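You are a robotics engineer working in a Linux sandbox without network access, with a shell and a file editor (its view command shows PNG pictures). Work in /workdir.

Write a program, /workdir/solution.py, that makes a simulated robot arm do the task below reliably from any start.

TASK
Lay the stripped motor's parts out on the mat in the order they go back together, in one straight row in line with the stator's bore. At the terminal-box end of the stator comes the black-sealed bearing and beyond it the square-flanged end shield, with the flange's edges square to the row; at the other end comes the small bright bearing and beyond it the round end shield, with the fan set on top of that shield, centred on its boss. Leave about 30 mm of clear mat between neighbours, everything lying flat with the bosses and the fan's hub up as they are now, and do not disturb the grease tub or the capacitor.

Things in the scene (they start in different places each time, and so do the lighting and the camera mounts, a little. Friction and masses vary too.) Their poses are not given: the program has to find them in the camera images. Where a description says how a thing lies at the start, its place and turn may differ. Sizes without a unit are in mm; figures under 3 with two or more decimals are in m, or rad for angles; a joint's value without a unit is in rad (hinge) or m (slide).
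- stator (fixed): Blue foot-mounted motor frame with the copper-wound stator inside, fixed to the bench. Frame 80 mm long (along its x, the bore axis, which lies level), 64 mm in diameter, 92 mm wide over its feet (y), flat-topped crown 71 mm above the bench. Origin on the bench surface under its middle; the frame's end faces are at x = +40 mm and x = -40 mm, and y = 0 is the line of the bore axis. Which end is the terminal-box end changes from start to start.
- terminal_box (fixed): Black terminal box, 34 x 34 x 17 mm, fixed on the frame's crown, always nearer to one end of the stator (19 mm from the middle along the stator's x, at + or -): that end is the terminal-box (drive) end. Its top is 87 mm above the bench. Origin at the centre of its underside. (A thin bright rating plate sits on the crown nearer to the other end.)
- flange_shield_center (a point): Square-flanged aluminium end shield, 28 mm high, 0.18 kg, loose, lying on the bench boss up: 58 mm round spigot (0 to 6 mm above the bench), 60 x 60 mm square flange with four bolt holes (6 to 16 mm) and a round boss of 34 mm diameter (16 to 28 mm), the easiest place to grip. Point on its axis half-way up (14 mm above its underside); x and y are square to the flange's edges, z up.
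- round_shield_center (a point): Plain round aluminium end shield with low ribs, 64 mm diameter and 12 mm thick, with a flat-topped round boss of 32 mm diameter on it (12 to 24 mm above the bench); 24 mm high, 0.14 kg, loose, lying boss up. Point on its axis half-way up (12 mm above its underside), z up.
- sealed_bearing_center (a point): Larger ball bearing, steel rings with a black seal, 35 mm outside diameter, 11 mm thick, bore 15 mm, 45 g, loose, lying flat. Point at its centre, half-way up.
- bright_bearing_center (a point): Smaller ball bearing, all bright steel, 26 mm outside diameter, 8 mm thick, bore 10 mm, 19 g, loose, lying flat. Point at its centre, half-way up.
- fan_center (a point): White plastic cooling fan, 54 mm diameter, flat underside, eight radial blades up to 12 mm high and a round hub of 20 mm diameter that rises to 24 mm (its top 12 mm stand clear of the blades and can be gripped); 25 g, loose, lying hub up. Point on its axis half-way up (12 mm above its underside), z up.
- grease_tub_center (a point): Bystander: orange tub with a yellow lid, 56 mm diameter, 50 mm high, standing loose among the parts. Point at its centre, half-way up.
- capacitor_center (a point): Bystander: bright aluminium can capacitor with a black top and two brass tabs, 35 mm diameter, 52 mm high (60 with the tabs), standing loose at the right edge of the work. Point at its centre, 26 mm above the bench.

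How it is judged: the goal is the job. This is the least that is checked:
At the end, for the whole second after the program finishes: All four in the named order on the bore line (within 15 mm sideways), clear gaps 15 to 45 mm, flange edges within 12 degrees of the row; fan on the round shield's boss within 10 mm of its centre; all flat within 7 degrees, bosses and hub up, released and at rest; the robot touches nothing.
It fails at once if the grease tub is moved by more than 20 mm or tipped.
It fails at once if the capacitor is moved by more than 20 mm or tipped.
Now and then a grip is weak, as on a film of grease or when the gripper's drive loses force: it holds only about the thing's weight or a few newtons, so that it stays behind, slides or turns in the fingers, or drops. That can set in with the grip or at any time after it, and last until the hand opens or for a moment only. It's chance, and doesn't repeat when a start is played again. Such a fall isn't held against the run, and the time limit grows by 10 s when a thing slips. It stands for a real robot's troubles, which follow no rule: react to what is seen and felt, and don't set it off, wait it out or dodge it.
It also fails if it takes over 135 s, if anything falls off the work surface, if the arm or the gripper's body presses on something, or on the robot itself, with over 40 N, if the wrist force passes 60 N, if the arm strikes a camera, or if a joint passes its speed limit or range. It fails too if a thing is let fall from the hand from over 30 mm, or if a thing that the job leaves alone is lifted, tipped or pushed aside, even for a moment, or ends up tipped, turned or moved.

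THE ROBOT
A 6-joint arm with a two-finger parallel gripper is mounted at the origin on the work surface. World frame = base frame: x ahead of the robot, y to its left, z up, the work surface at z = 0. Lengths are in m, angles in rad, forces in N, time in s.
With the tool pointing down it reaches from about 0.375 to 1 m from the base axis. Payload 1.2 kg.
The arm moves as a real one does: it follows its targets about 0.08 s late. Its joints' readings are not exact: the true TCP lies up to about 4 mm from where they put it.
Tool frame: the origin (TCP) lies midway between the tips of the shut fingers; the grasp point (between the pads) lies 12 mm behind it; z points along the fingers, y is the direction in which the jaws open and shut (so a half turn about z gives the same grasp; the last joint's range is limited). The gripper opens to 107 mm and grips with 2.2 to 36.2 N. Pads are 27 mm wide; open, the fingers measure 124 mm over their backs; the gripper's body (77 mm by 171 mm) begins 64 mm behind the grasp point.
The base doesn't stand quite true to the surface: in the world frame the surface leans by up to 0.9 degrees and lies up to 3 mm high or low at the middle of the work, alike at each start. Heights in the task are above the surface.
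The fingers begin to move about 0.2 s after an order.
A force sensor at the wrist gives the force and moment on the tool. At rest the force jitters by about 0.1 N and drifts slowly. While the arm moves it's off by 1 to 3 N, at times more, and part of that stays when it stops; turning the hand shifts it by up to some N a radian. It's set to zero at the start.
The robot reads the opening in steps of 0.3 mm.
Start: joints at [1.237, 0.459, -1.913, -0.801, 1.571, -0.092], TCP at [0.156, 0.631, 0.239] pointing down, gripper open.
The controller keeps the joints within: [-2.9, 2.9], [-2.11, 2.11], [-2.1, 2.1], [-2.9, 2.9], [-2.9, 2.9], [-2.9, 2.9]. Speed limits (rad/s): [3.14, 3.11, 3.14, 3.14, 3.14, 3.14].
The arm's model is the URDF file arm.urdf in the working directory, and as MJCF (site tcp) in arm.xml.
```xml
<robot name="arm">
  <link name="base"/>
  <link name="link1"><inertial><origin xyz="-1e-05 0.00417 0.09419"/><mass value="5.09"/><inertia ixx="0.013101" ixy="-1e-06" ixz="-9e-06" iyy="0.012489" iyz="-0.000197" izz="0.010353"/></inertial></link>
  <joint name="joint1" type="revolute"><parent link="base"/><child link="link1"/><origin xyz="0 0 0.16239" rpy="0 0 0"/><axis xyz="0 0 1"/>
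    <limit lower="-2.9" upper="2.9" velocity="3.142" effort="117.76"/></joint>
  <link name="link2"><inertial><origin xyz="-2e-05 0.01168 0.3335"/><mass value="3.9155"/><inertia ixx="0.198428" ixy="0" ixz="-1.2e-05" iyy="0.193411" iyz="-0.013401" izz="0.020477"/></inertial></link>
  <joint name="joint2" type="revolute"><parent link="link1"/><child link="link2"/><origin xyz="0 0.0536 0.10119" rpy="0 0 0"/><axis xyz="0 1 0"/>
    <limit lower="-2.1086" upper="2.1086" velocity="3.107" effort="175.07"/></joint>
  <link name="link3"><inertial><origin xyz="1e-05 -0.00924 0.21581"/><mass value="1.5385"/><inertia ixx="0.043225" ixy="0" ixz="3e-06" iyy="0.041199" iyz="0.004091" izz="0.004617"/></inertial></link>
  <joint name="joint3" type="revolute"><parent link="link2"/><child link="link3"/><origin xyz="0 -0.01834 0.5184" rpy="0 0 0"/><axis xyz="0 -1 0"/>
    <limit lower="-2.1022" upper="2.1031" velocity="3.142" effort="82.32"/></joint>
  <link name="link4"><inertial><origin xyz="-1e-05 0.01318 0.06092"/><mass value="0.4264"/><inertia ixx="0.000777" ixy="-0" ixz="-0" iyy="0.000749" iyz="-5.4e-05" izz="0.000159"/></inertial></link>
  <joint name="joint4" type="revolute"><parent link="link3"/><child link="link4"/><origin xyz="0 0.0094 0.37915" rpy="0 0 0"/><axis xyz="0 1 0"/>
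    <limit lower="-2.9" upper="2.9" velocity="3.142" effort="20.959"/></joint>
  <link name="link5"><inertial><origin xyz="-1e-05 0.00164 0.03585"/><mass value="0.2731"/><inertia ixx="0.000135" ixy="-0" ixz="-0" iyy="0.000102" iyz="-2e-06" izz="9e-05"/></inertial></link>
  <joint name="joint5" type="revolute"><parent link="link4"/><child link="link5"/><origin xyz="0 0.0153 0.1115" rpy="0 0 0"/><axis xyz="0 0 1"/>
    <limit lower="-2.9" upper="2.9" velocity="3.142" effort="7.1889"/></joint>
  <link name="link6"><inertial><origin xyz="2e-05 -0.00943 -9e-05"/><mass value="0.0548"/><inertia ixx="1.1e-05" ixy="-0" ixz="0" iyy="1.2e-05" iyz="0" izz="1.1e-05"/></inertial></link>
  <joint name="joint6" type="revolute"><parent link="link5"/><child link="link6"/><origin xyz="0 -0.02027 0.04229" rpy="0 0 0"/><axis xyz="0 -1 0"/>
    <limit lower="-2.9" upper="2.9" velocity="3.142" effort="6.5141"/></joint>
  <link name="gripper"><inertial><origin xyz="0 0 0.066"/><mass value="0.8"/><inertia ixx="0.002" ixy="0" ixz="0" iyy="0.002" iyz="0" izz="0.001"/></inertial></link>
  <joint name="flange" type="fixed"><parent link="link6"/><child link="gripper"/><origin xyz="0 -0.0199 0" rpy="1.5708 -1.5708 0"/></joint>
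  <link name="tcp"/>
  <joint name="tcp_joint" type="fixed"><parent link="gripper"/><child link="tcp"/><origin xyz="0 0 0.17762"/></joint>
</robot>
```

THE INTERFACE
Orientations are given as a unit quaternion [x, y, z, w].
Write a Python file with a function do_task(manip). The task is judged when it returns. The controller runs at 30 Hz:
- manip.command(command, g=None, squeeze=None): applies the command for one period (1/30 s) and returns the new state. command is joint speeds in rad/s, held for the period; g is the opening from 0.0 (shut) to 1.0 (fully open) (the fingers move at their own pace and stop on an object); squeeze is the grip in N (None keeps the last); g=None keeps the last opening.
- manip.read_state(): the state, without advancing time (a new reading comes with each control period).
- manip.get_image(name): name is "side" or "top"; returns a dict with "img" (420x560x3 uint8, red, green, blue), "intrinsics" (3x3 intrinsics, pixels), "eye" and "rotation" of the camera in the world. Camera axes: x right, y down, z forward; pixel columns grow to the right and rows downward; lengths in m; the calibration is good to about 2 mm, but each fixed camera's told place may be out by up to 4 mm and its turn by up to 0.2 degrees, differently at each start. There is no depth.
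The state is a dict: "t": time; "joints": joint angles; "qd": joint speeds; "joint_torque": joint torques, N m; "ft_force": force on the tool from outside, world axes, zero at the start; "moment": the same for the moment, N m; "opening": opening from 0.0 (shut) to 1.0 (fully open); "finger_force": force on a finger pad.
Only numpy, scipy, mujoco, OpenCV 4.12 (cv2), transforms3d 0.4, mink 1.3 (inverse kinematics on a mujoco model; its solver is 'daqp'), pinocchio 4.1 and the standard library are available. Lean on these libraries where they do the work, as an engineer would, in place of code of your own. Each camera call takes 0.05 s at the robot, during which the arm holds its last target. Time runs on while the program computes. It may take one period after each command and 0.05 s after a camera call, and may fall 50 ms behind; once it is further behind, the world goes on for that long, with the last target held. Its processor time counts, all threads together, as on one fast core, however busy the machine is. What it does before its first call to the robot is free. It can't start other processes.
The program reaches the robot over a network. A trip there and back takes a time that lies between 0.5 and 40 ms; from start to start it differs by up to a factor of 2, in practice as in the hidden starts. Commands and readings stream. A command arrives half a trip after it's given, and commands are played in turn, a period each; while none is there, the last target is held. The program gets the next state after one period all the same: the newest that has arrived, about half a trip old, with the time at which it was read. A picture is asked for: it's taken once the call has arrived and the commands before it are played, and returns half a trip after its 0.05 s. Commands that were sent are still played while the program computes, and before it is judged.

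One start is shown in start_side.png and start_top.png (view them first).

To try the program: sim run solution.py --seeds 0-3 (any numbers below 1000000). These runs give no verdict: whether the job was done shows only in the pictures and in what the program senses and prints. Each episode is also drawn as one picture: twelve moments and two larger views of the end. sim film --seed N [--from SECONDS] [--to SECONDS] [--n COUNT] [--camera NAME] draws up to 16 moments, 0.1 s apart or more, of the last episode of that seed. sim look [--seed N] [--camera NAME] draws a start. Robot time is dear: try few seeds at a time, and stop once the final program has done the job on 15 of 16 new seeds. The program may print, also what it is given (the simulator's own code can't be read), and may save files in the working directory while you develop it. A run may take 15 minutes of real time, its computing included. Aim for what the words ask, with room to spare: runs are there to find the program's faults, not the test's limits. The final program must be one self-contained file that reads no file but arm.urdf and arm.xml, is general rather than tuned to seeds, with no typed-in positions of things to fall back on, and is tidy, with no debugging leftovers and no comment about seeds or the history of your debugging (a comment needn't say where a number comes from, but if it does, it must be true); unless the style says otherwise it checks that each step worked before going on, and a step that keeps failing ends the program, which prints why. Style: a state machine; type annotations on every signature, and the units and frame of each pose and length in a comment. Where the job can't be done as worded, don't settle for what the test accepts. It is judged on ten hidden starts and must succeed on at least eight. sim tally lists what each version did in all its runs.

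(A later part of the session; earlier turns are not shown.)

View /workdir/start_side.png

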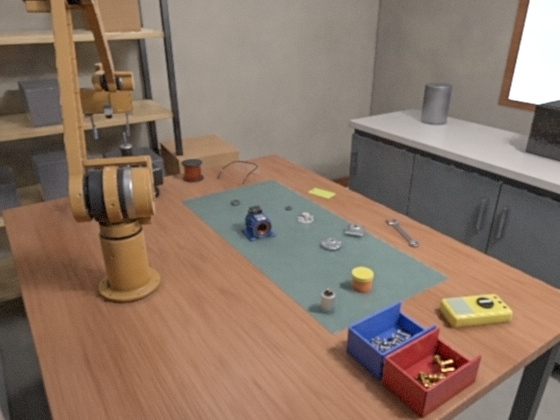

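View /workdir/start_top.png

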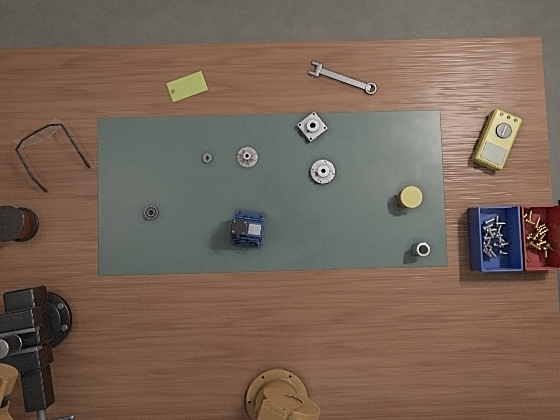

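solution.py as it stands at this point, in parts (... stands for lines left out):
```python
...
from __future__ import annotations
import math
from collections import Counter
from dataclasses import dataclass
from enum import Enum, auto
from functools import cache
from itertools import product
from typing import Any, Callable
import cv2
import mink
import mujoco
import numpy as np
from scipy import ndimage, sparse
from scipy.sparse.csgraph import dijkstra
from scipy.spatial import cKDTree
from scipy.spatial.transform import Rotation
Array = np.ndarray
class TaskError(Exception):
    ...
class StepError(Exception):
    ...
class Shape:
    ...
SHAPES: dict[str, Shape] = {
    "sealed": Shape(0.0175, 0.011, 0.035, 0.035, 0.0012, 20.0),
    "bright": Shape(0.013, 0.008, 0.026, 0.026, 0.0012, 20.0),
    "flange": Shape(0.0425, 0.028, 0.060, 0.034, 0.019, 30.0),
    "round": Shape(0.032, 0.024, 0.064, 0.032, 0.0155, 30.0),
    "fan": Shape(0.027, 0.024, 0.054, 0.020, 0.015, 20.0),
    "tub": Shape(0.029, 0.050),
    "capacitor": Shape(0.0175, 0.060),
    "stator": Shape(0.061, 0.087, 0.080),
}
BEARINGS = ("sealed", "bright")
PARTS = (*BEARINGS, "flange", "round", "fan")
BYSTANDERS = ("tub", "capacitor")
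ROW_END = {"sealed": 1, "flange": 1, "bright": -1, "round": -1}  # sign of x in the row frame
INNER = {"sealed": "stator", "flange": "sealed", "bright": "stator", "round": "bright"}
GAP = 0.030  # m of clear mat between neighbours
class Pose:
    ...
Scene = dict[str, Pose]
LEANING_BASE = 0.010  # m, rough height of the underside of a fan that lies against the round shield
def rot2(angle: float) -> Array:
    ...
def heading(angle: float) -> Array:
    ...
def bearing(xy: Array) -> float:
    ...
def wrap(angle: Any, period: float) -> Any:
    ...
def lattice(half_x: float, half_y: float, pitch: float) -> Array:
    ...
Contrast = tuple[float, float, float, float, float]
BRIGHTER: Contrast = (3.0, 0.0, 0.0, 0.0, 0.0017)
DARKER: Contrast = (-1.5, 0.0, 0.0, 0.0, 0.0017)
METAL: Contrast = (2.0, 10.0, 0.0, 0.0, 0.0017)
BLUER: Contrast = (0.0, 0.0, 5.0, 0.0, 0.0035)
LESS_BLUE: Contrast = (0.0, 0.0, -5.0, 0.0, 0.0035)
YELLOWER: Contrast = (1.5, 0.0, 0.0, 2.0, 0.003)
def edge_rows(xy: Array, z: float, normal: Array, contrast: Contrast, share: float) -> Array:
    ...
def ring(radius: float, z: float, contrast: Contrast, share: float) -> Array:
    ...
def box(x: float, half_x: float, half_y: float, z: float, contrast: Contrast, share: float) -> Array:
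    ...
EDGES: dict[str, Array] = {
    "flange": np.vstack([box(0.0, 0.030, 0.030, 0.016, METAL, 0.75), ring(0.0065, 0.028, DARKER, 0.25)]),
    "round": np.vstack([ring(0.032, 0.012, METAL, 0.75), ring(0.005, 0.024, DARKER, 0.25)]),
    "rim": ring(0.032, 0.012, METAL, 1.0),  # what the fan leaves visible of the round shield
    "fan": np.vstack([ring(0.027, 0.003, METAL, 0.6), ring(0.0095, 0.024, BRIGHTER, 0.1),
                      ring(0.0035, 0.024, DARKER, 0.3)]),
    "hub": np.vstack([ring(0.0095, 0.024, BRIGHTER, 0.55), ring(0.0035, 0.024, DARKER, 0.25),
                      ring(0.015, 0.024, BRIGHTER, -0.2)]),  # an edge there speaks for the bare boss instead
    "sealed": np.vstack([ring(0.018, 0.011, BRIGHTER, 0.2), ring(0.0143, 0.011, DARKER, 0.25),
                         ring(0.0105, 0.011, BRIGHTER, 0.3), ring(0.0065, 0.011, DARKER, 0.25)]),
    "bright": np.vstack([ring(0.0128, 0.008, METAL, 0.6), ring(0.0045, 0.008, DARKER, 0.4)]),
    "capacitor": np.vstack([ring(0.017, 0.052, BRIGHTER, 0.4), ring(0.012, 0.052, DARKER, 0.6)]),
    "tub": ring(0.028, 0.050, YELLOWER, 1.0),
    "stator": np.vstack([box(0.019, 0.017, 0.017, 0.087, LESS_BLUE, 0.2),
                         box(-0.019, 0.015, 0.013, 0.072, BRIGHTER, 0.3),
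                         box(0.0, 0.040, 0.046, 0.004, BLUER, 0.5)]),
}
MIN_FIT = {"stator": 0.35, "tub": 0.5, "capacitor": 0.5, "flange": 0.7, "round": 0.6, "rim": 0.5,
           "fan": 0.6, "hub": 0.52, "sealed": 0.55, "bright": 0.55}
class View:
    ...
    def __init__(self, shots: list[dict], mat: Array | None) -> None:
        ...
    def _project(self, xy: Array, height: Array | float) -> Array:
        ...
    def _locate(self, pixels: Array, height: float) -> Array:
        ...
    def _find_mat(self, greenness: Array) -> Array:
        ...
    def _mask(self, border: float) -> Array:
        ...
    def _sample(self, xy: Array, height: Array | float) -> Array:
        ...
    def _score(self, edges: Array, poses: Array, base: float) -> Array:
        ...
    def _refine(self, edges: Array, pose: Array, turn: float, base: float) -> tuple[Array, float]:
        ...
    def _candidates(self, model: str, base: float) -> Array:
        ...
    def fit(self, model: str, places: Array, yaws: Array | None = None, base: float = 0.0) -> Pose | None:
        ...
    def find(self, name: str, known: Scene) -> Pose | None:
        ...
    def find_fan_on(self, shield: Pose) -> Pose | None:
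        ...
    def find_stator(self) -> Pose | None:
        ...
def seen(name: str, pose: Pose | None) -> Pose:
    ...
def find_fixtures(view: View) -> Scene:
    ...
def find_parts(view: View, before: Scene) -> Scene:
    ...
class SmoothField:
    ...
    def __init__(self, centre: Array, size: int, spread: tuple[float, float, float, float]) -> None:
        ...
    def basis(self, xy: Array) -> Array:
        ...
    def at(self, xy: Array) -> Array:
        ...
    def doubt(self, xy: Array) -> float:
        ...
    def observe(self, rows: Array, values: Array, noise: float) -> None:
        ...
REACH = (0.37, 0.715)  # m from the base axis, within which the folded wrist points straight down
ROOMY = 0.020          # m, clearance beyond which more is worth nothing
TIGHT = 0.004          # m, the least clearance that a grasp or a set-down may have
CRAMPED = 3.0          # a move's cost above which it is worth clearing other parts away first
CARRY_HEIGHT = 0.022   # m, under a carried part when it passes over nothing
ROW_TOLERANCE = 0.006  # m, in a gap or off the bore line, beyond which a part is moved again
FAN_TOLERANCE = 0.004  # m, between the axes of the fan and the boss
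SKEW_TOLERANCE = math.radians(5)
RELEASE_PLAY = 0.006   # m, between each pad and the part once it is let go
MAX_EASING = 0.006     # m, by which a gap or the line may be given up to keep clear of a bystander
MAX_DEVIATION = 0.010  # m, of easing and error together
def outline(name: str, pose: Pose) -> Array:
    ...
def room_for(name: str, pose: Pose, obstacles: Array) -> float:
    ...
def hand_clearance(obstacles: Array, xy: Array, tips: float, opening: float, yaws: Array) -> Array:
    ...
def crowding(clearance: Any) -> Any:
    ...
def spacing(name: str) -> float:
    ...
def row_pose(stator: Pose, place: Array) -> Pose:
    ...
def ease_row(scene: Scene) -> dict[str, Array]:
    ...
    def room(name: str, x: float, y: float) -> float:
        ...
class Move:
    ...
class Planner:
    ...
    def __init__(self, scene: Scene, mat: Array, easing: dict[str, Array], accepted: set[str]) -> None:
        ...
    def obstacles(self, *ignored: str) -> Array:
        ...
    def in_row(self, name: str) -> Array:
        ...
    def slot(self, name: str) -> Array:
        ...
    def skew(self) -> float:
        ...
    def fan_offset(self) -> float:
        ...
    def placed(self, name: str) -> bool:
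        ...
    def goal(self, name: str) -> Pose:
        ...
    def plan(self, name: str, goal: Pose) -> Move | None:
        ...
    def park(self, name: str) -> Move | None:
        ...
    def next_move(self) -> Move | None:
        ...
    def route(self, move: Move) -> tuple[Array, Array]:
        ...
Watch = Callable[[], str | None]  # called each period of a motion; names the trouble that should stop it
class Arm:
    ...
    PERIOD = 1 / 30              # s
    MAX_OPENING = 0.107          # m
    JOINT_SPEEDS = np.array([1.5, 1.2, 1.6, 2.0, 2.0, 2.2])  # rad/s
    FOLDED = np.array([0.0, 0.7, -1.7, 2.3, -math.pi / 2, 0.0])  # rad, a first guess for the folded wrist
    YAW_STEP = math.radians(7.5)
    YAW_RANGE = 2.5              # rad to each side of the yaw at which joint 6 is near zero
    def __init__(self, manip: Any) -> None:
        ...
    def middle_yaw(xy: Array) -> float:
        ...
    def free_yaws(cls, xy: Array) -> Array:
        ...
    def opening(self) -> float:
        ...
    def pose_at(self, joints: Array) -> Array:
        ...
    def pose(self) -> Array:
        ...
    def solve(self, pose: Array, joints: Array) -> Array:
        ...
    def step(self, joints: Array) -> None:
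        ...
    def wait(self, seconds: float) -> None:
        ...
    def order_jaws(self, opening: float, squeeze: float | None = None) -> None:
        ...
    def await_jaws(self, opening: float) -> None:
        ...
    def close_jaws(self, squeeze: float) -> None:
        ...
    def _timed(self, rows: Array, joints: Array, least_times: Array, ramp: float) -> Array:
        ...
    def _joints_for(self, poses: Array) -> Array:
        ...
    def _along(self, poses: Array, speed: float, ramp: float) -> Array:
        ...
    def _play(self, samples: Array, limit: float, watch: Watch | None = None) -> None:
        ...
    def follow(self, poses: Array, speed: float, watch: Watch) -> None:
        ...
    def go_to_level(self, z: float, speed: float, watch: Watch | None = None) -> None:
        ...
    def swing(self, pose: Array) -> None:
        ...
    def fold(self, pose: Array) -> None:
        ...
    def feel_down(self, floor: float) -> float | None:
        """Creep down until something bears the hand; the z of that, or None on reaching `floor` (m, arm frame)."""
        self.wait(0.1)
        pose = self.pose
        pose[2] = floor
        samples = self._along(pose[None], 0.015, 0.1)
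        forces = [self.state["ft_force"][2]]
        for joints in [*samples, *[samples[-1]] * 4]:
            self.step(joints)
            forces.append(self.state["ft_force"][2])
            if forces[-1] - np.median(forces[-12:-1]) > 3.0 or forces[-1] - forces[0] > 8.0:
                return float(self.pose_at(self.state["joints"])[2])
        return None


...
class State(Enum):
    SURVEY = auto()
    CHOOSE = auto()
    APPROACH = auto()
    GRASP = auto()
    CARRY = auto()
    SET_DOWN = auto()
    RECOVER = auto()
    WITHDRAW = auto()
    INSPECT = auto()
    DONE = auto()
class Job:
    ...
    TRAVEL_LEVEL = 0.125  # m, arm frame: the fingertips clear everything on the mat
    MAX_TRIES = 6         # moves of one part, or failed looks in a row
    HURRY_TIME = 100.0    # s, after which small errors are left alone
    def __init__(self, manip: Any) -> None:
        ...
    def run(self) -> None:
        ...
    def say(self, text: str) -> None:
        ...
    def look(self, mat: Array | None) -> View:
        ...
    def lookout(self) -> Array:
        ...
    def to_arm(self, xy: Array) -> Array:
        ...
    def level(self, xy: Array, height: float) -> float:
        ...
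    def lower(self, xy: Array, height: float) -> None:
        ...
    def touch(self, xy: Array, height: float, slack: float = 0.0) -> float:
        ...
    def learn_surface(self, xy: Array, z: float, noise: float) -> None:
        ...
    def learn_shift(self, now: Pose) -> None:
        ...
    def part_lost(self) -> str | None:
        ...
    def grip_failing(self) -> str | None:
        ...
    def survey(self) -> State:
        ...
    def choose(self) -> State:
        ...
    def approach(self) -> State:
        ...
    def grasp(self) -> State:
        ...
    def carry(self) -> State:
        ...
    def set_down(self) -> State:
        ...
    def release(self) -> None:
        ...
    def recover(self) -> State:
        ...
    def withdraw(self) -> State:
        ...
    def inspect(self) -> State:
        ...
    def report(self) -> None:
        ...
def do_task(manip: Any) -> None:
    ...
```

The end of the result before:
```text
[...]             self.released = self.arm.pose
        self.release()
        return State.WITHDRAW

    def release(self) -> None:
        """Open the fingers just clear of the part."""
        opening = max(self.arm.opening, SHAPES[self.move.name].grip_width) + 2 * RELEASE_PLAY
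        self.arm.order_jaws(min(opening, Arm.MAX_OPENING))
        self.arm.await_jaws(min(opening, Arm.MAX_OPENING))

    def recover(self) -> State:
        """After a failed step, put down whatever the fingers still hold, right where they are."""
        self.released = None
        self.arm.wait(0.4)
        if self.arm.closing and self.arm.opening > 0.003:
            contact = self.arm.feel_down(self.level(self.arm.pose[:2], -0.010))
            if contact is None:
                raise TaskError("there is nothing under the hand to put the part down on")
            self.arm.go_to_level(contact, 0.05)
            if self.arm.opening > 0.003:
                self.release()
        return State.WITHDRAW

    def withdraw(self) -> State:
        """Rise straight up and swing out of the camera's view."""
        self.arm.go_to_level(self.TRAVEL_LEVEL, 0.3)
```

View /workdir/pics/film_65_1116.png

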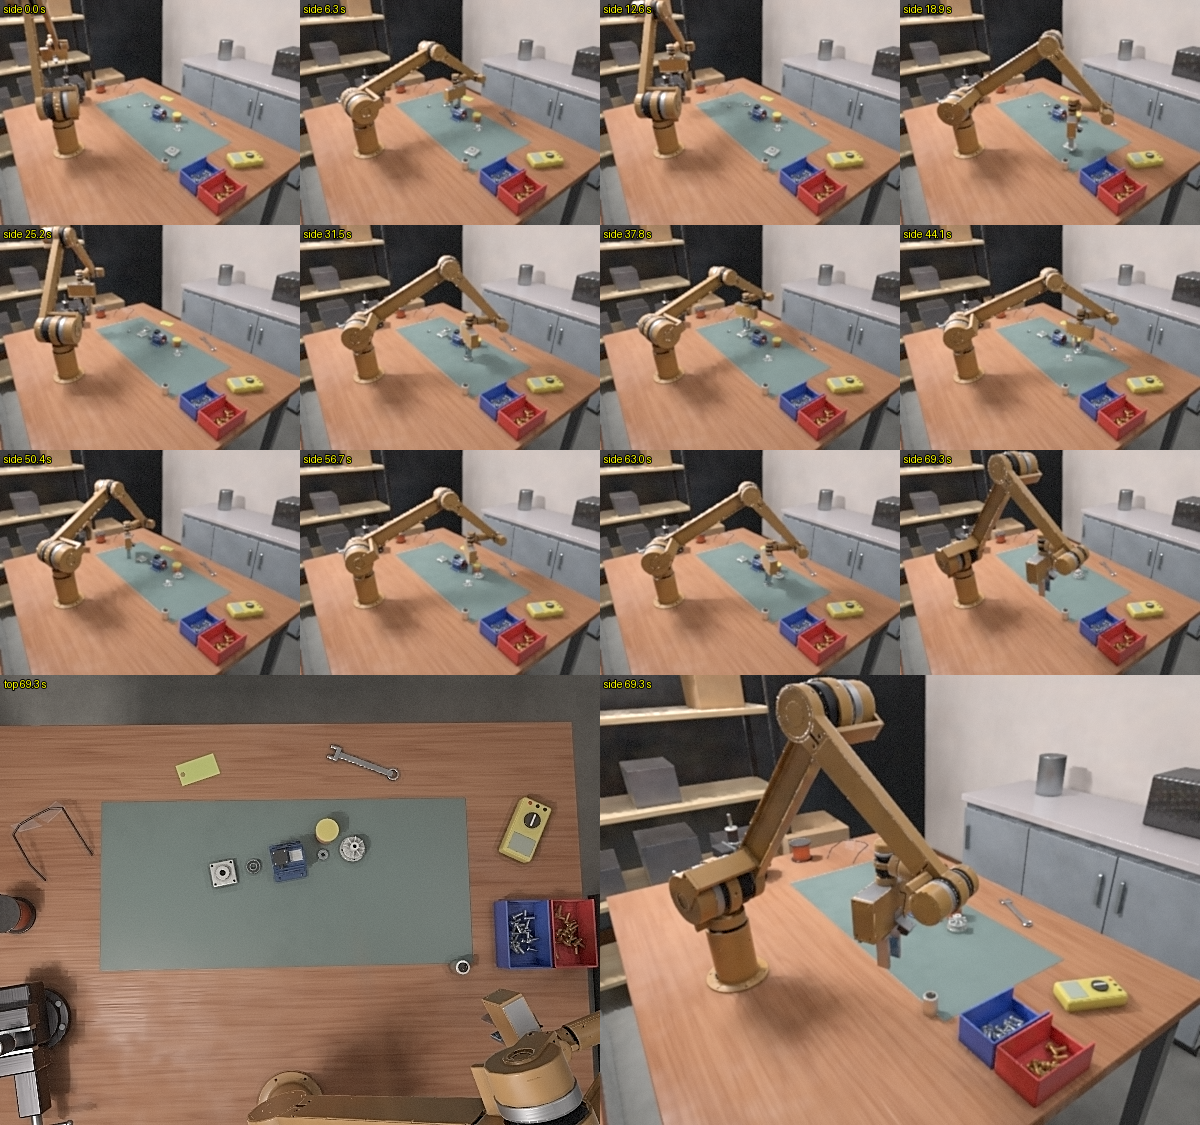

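```bash
cd /workdir; python - <<'E'
s=open('solution.py').read()
a='''            if forces[-1] - np.median(forces[-12:-1]) > 3.0 or forces[-1] - forces[0] > 8.0:
                return float(self.pose_at(self.state["joints"])[2])
'''
assert a in s
s=s.replace(a,'''            threshold = min(np.median(forces[-12:-1]) + 3.0, forces[0] + 8.0)  # N
            if forces[-1] > threshold:
                contact = float(self.pose_at(self.state["joints"])[2])
                self.wait(0.15)
                if self.state["ft_force"][2] > threshold:  # a true contact lasts
                    return contact
''')
open('solution.py','w').write(s)
E
sim run solution.py --seeds 5000-5007 | grep -v "moving\|drawn\|printed"
```

```text
seed 5000: ran (58.04 s, 0.36 s of it while the program computed)
  peaks (forces smoothed over 0.04 s; joint_speed as a share of its limit): {'wrist_N': 11.61, 'joint_speed': 0.69}
      56.4 s  'tub' is 0.0 mm from where it first stood
      56.4 s  'capacitor' is 0.0 mm from where it first stood
      56.4 s  'sealed': gap 28.4 mm, -0.7 mm off the bore line
      56.4 s  'flange': gap 30.5 mm, -0.6 mm off the bore line
      56.4 s  'bright': gap 28.8 mm, -3.5 mm off the bore line
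      56.4 s  'round': gap 29.0 mm, +1.0 mm off the bore line
      56.4 s  done: flange +0.6 degrees to the row, fan 0.5 mm from the boss's centre
seed 5001: ran (58.71 s, 0.38 s of it while the program computed)
  peaks (forces smoothed over 0.04 s; joint_speed as a share of its limit): {'wrist_N': 10.35, 'joint_speed': 0.69}
      57.1 s  'tub' is 0.2 mm from where it first stood
      57.1 s  'capacitor' is 0.0 mm from where it first stood
      57.1 s  'sealed': gap 28.4 mm, -1.5 mm off the bore line
      57.1 s  'flange': gap 32.6 mm, +0.6 mm off the bore line
      57.1 s  'bright': gap 30.2 mm, +1.0 mm off the bore line
      57.1 s  'round': gap 27.0 mm, +1.9 mm off the bore line
      57.1 s  done: flange -0.1 degrees to the row, fan 0.4 mm from the boss's centre
seed 5002: ran (61.04 s, 0.37 s of it while the program computed)
  peaks (forces smoothed over 0.04 s; joint_speed as a share of its limit): {'wrist_N': 13.37, 'joint_speed': 0.69}
      59.4 s  'tub' is 0.0 mm from where it first stood
      59.4 s  'capacitor' is 0.2 mm from where it first stood
      59.4 s  'sealed': gap 26.2 mm, -4.7 mm off the bore line
      59.4 s  'flange': gap 22.9 mm, +5.0 mm off the bore line
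      59.4 s  'bright': gap 29.0 mm, +0.8 mm off the bore line
      59.4 s  'round': gap 26.7 mm, +0.1 mm off the bore line
      59.4 s  done: flange +0.4 degrees to the row, fan 2.8 mm from the boss's centre
seed 5003: ran (56.58 s, 0.34 s of it while the program computed)
  peaks (forces smoothed over 0.04 s; joint_speed as a share of its limit): {'wrist_N': 13.23, 'joint_speed': 0.7}
      55.0 s  'tub' is 0.2 mm from where it first stood
      55.0 s  'capacitor' is 0.0 mm from where it first stood
      55.0 s  'sealed': gap 29.5 mm, -1.6 mm off the bore line
      55.0 s  'flange': gap 32.5 mm, -0.6 mm off the bore line
      55.0 s  'bright': gap 34.1 mm, +1.4 mm off the bore line
      55.0 s  'round': gap 28.2 mm, +0.4 mm off the bore line
      55.0 s  done: flange +0.1 degrees to the row, fan 0.2 mm from the boss's centre
seed 5004: ran (55.69 s, 0.3 s of it while the program computed)
  peaks (forces smoothed over 0.04 s; joint_speed as a share of its limit): {'wrist_N': 11.05, 'joint_speed': 0.69}
      54.1 s  'tub' is 0.0 mm from where it first stood
      54.1 s  'capacitor' is 0.0 mm from where it first stood
      54.1 s  'sealed': gap 30.0 mm, -3.4 mm off the bore line
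      54.1 s  'flange': gap 29.8 mm, +0.4 mm off the bore line
      54.1 s  'bright': gap 30.3 mm, +0.1 mm off the bore line
      54.1 s  'round': gap 28.1 mm, -0.6 mm off the bore line
      54.1 s  done: flange +0.4 degrees to the row, fan 1.7 mm from the boss's centre
seed 5005: ran (58.56 s, 0.3 s of it while the program computed)
  peaks (forces smoothed over 0.04 s; joint_speed as a share of its limit): {'wrist_N': 13.22, 'joint_speed': 0.7}
      57.0 s  'tub' is 0.0 mm from where it first stood
      57.0 s  'capacitor' is 0.0 mm from where it first stood
      57.0 s  'sealed': gap 28.8 mm, -2.4 mm off the bore line
      57.0 s  'flange': gap 32.8 mm, -1.0 mm off the bore line
      57.0 s  'bright': gap 30.7 mm, +0.9 mm off the bore line
      57.0 s  'round': gap 28.5 mm, +0.8 mm off the bore line
      57.0 s  done: flange -0.1 degrees to the row, fan 1.0 mm from the boss's centre
seed 5006: ran (57.41 s, 0.31 s of it while the program computed)
  peaks (forces smoothed over 0.04 s; joint_speed as a share of its limit): {'wrist_N': 9.83, 'joint_speed': 0.7}
      55.8 s  'tub' is 0.0 mm from where it first stood
      55.8 s  'capacitor' is 0.0 mm from where it first stood
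      55.8 s  'sealed': gap 29.8 mm, +0.0 mm off the bore line
      55.8 s  'flange': gap 29.9 mm, -0.2 mm off the bore line
      55.8 s  'bright': gap 29.8 mm, -2.9 mm off the bore line
      55.8 s  'round': gap 27.9 mm, +1.2 mm off the bore line
      55.8 s  done: flange +1.1 degrees to the row, fan 0.6 mm from the boss's centre
seed 5007: ran (60.38 s, 0.29 s of it while the program computed)
  peaks (forces smoothed over 0.04 s; joint_speed as a share of its limit): {'wrist_N': 10.56, 'joint_speed': 0.7}
      18.7 s  CARRY failed: the grip on 'bright' went weak
      58.8 s  'tub' is 0.0 mm from where it first stood
      58.8 s  'capacitor' is 0.0 mm from where it first stood
      58.8 s  'sealed': gap 30.2 mm, +2.7 mm off the bore line
      58.8 s  'flange': gap 27.8 mm, -0.5 mm off the bore line
      58.8 s  'bright': gap 29.3 mm, +1.0 mm off the bore line
      58.8 s  'round': gap 30.6 mm, +0.2 mm off the bore line
      58.8 s  done: flange -0.0 degrees to the row, fan 0.7 mm from the boss's centre
8 run
```

```bash
cd /workdir; sim run solution.py --seeds 5008-5015 | grep -v "moving\|drawn\|printed"; python - <<'E'
import cv2,glob,numpy as np
fs=[sorted(glob.glob(f'pics/film_*_{s}.png'))[-1] for s in range(5000,5016)]
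ims=[cv2.imread(f)[775:1005,80:530] for f in fs]
cv2.imwrite('pics/sheet.png',np.vstack([np.hstack(ims[i:i+4]) for i in range(0,16,4)]))
E
sim tally | tail -15
```

View /workdir/pics/sheet.png

```text
seed 5008: ran (59.59 s, 0.37 s of it while the program computed)
  peaks (forces smoothed over 0.04 s; joint_speed as a share of its limit): {'wrist_N': 11.94, 'joint_speed': 0.69}
      58.0 s  'tub' is 0.2 mm from where it first stood
      58.0 s  'capacitor' is 0.0 mm from where it first stood
      58.0 s  'sealed': gap 31.3 mm, +5.5 mm off the bore line
      58.0 s  'flange': gap 25.4 mm, -2.7 mm off the bore line
      58.0 s  'bright': gap 30.4 mm, +1.5 mm off the bore line
      58.0 s  'round': gap 30.8 mm, +0.7 mm off the bore line
      58.0 s  done: flange -0.2 degrees to the row, fan 0.2 mm from the boss's centre
seed 5009: ran (67.12 s, 0.35 s of it while the program computed)
  peaks (forces smoothed over 0.04 s; joint_speed as a share of its limit): {'wrist_N': 10.23, 'joint_speed': 0.69}
      65.5 s  'tub' is 0.0 mm from where it first stood
      65.5 s  'capacitor' is 0.0 mm from where it first stood
      65.5 s  'sealed': gap 31.0 mm, -3.5 mm off the bore line
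      65.5 s  'flange': gap 29.3 mm, -0.7 mm off the bore line
      65.5 s  'bright': gap 29.1 mm, +0.9 mm off the bore line
      65.5 s  'round': gap 30.0 mm, +0.6 mm off the bore line
      65.5 s  done: flange +0.0 degrees to the row, fan 0.2 mm from the boss's centre
seed 5010: ran (59.32 s, 0.38 s of it while the program computed)
  peaks (forces smoothed over 0.04 s; joint_speed as a share of its limit): {'wrist_N': 11.63, 'joint_speed': 0.69}
      57.7 s  'tub' is 0.2 mm from where it first stood
      57.7 s  'capacitor' is 0.0 mm from where it first stood
      57.7 s  'sealed': gap 30.6 mm, -1.3 mm off the bore line
      57.7 s  'flange': gap 24.8 mm, -0.5 mm off the bore line
      57.7 s  'bright': gap 29.1 mm, +0.2 mm off the bore line
      57.7 s  'round': gap 30.2 mm, +1.3 mm off the bore line
      57.7 s  done: flange +0.4 degrees to the row, fan 0.7 mm from the boss's centre
seed 5011: ran (57.55 s, 0.35 s of it while the program computed)
  peaks (forces smoothed over 0.04 s; joint_speed as a share of its limit): {'wrist_N': 10.05, 'joint_speed': 0.7}
      55.9 s  'tub' is 0.0 mm from where it first stood
      55.9 s  'capacitor' is 0.2 mm from where it first stood
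      55.9 s  'sealed': gap 31.3 mm, -0.0 mm off the bore line
      55.9 s  'flange': gap 29.3 mm, -0.5 mm off the bore line
      55.9 s  'bright': gap 29.4 mm, +0.7 mm off the bore line
      55.9 s  'round': gap 28.8 mm, +0.7 mm off the bore line
      55.9 s  done: flange -0.6 degrees to the row, fan 0.4 mm from the boss's centre
seed 5012: ran (60.13 s, 0.33 s of it while the program computed)
  peaks (forces smoothed over 0.04 s; joint_speed as a share of its limit): {'wrist_N': 9.98, 'joint_speed': 0.68}
      58.5 s  'tub' is 0.0 mm from where it first stood
      58.5 s  'capacitor' is 0.2 mm from where it first stood
      58.5 s  'sealed': gap 30.0 mm, +1.4 mm off the bore line
      58.5 s  'flange': gap 29.1 mm, -0.5 mm off the bore line
      58.5 s  'bright': gap 29.7 mm, +0.6 mm off the bore line
      58.5 s  'round': gap 29.1 mm, +0.5 mm off the bore line
      58.5 s  done: flange -0.9 degrees to the row, fan 1.8 mm from the boss's centre
seed 5013: ran (54.91 s, 0.32 s of it while the program computed)
  peaks (forces smoothed over 0.04 s; joint_speed as a share of its limit): {'wrist_N': 10.62, 'joint_speed': 0.69}
      53.3 s  'tub' is 0.0 mm from where it first stood
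      53.3 s  'capacitor' is 0.0 mm from where it first stood
      53.3 s  'sealed': gap 31.0 mm, -4.9 mm off the bore line
      53.3 s  'flange': gap 27.0 mm, -1.4 mm off the bore line
      53.3 s  'bright': gap 29.4 mm, +0.5 mm off the bore line
      53.3 s  'round': gap 29.0 mm, +1.6 mm off the bore line
      53.3 s  done: flange -0.3 degrees to the row, fan 0.4 mm from the boss's centre
seed 5014: ran (60.53 s, 0.29 s of it while the program computed)
  peaks (forces smoothed over 0.04 s; joint_speed as a share of its limit): {'wrist_N': 9.73, 'joint_speed': 0.7}
      58.9 s  'tub' is 0.0 mm from where it first stood
      58.9 s  'capacitor' is 0.2 mm from where it first stood
      58.9 s  'sealed': gap 31.4 mm, -0.4 mm off the bore line
      58.9 s  'flange': gap 25.7 mm, +1.0 mm off the bore line
      58.9 s  'bright': gap 27.8 mm, +1.4 mm off the bore line
      58.9 s  'round': gap 30.7 mm, +1.3 mm off the bore line
      58.9 s  done: flange -0.0 degrees to the row, fan 1.7 mm from the boss's centre
seed 5015: ran (66.51 s, 0.33 s of it while the program computed)
  peaks (forces smoothed over 0.04 s; joint_speed as a share of its limit): {'wrist_N': 11.87, 'joint_speed': 0.69}
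      41.9 s  CARRY failed: the grip on 'round' went weak
      64.9 s  'tub' is 0.0 mm from where it first stood
      64.9 s  'capacitor' is 0.0 mm from where it first stood
      64.9 s  'sealed': gap 29.3 mm, +1.7 mm off the bore line
      64.9 s  'flange': gap 31.1 mm, +1.7 mm off the bore line
      64.9 s  'bright': gap 30.2 mm, +0.8 mm off the bore line
      64.9 s  'round': gap 29.8 mm, -0.1 mm off the bore line
      64.9 s  done: flange -1.2 degrees to the row, fan 1.6 mm from the boss's centre
8 run
versions 1-2: 40 runs
version 3, dev/grip.py: 1 runs, on seeds 0; peak wrist force 1 N, highest fall 0 mm, largest shift of a thing to be left alone 0 mm
version 4, dev/fold.py: 1 runs, on seeds 0; peak wrist force 1 N, highest fall 0 mm, largest shift of a thing to be left alone 0 mm
version 5, dev/logged.py: 2 runs, on seeds 0-1; peak wrist force 11 N, highest fall 0 mm, largest shift of a thing to be left alone 0 mm
version 6, dev/meas.py: 1 runs, on seeds 1; peak wrist force 10 N, highest fall 0 mm, largest shift of a thing to be left alone 0 mm
version 7, dev/logged.py: 8 runs, on seeds 2-9; peak wrist force 32 N, highest fall 4 mm, largest shift of a thing to be left alone 0 mm
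version 8, dev/logged.py: 4 runs, on seeds 3,6,8,22; peak wrist force 10 N, highest fall 0 mm, largest shift of a thing to be left alone 0 mm
version 9, dev/logged.py: 1 runs, on seeds 21; peak wrist force 10 N, highest fall 0 mm, largest shift of a thing to be left alone 0 mm
version 10, dev/lean.py: 1 runs, on seeds 9; peak wrist force 10 N, highest fall 2 mm, largest shift of a thing to be left alone 0 mm
version 11, dev/lean.py: 1 runs, on seeds 9; peak wrist force 11 N, highest fall 3 mm, largest shift of a thing to be left alone 0 mm
version 12, dev/lean.py: 1 runs, on seeds 4; peak wrist force 12 N, highest fall 8 mm, largest shift of a thing to be left alone 0 mm
version 13, solution.py: 4 runs, on seeds 1001,1050,1079,1116; peak wrist force 11 N, highest fall 0 mm, largest shift of a thing to be left alone 0 mm
version 14, solution.py as it stands: 16 runs, on seeds 5000-5015; peak wrist force 13 N, highest fall 9 mm, largest shift of a thing to be left alone 0 mm
```

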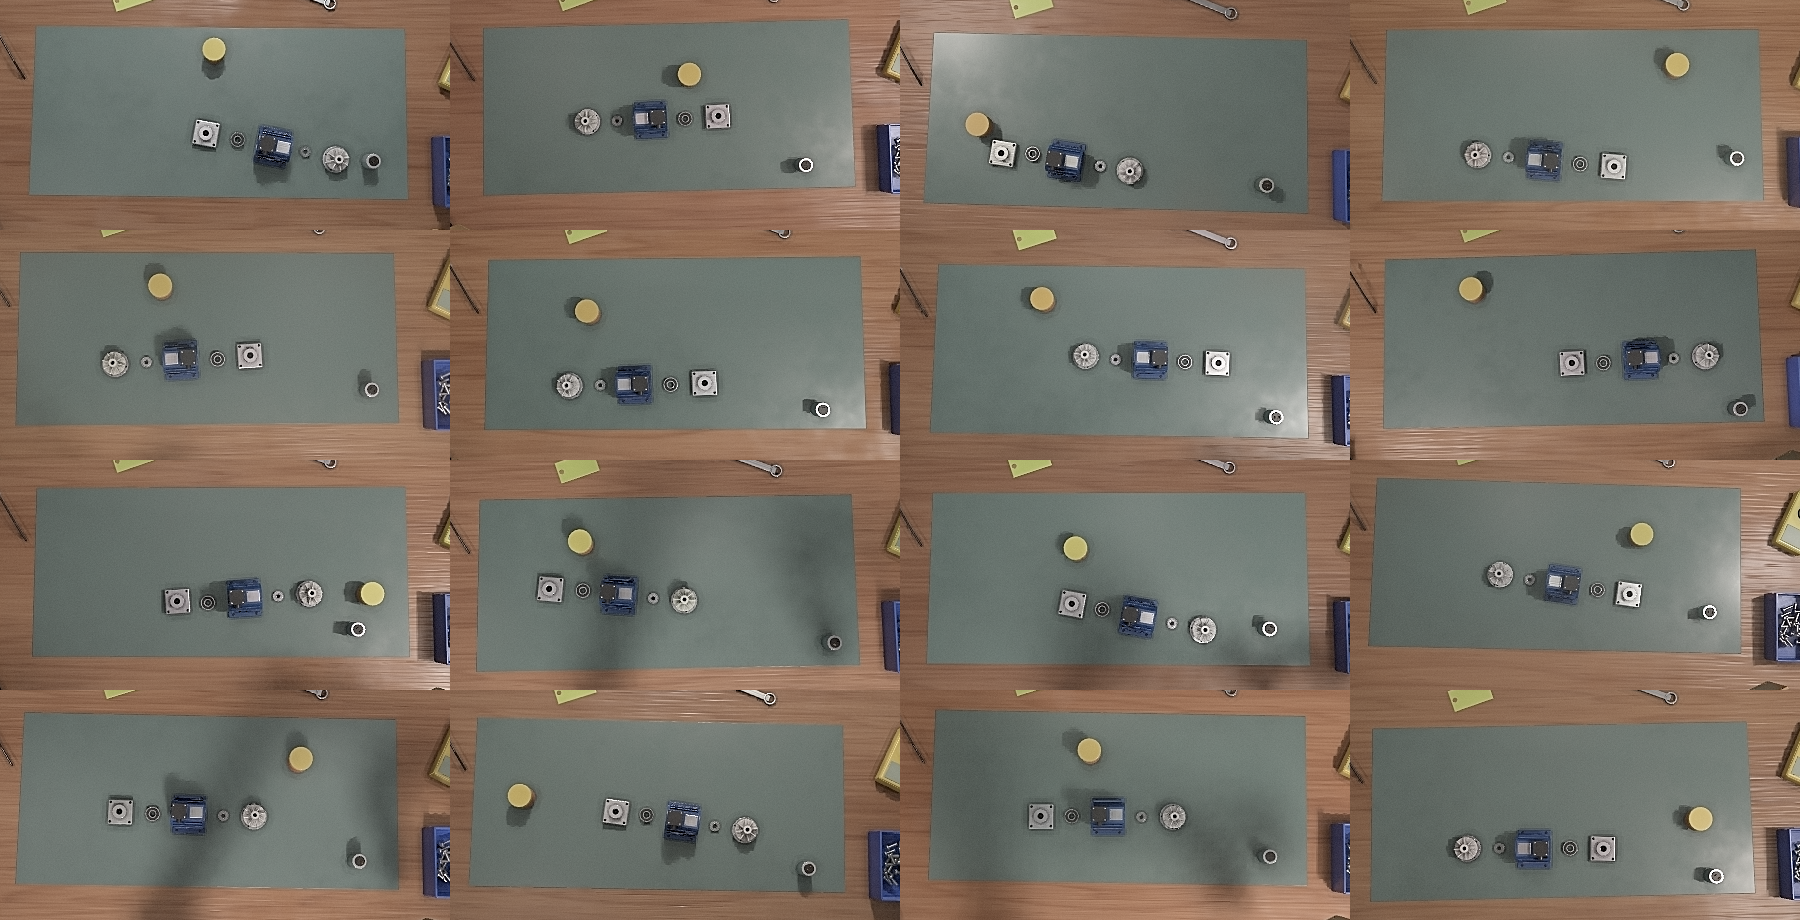

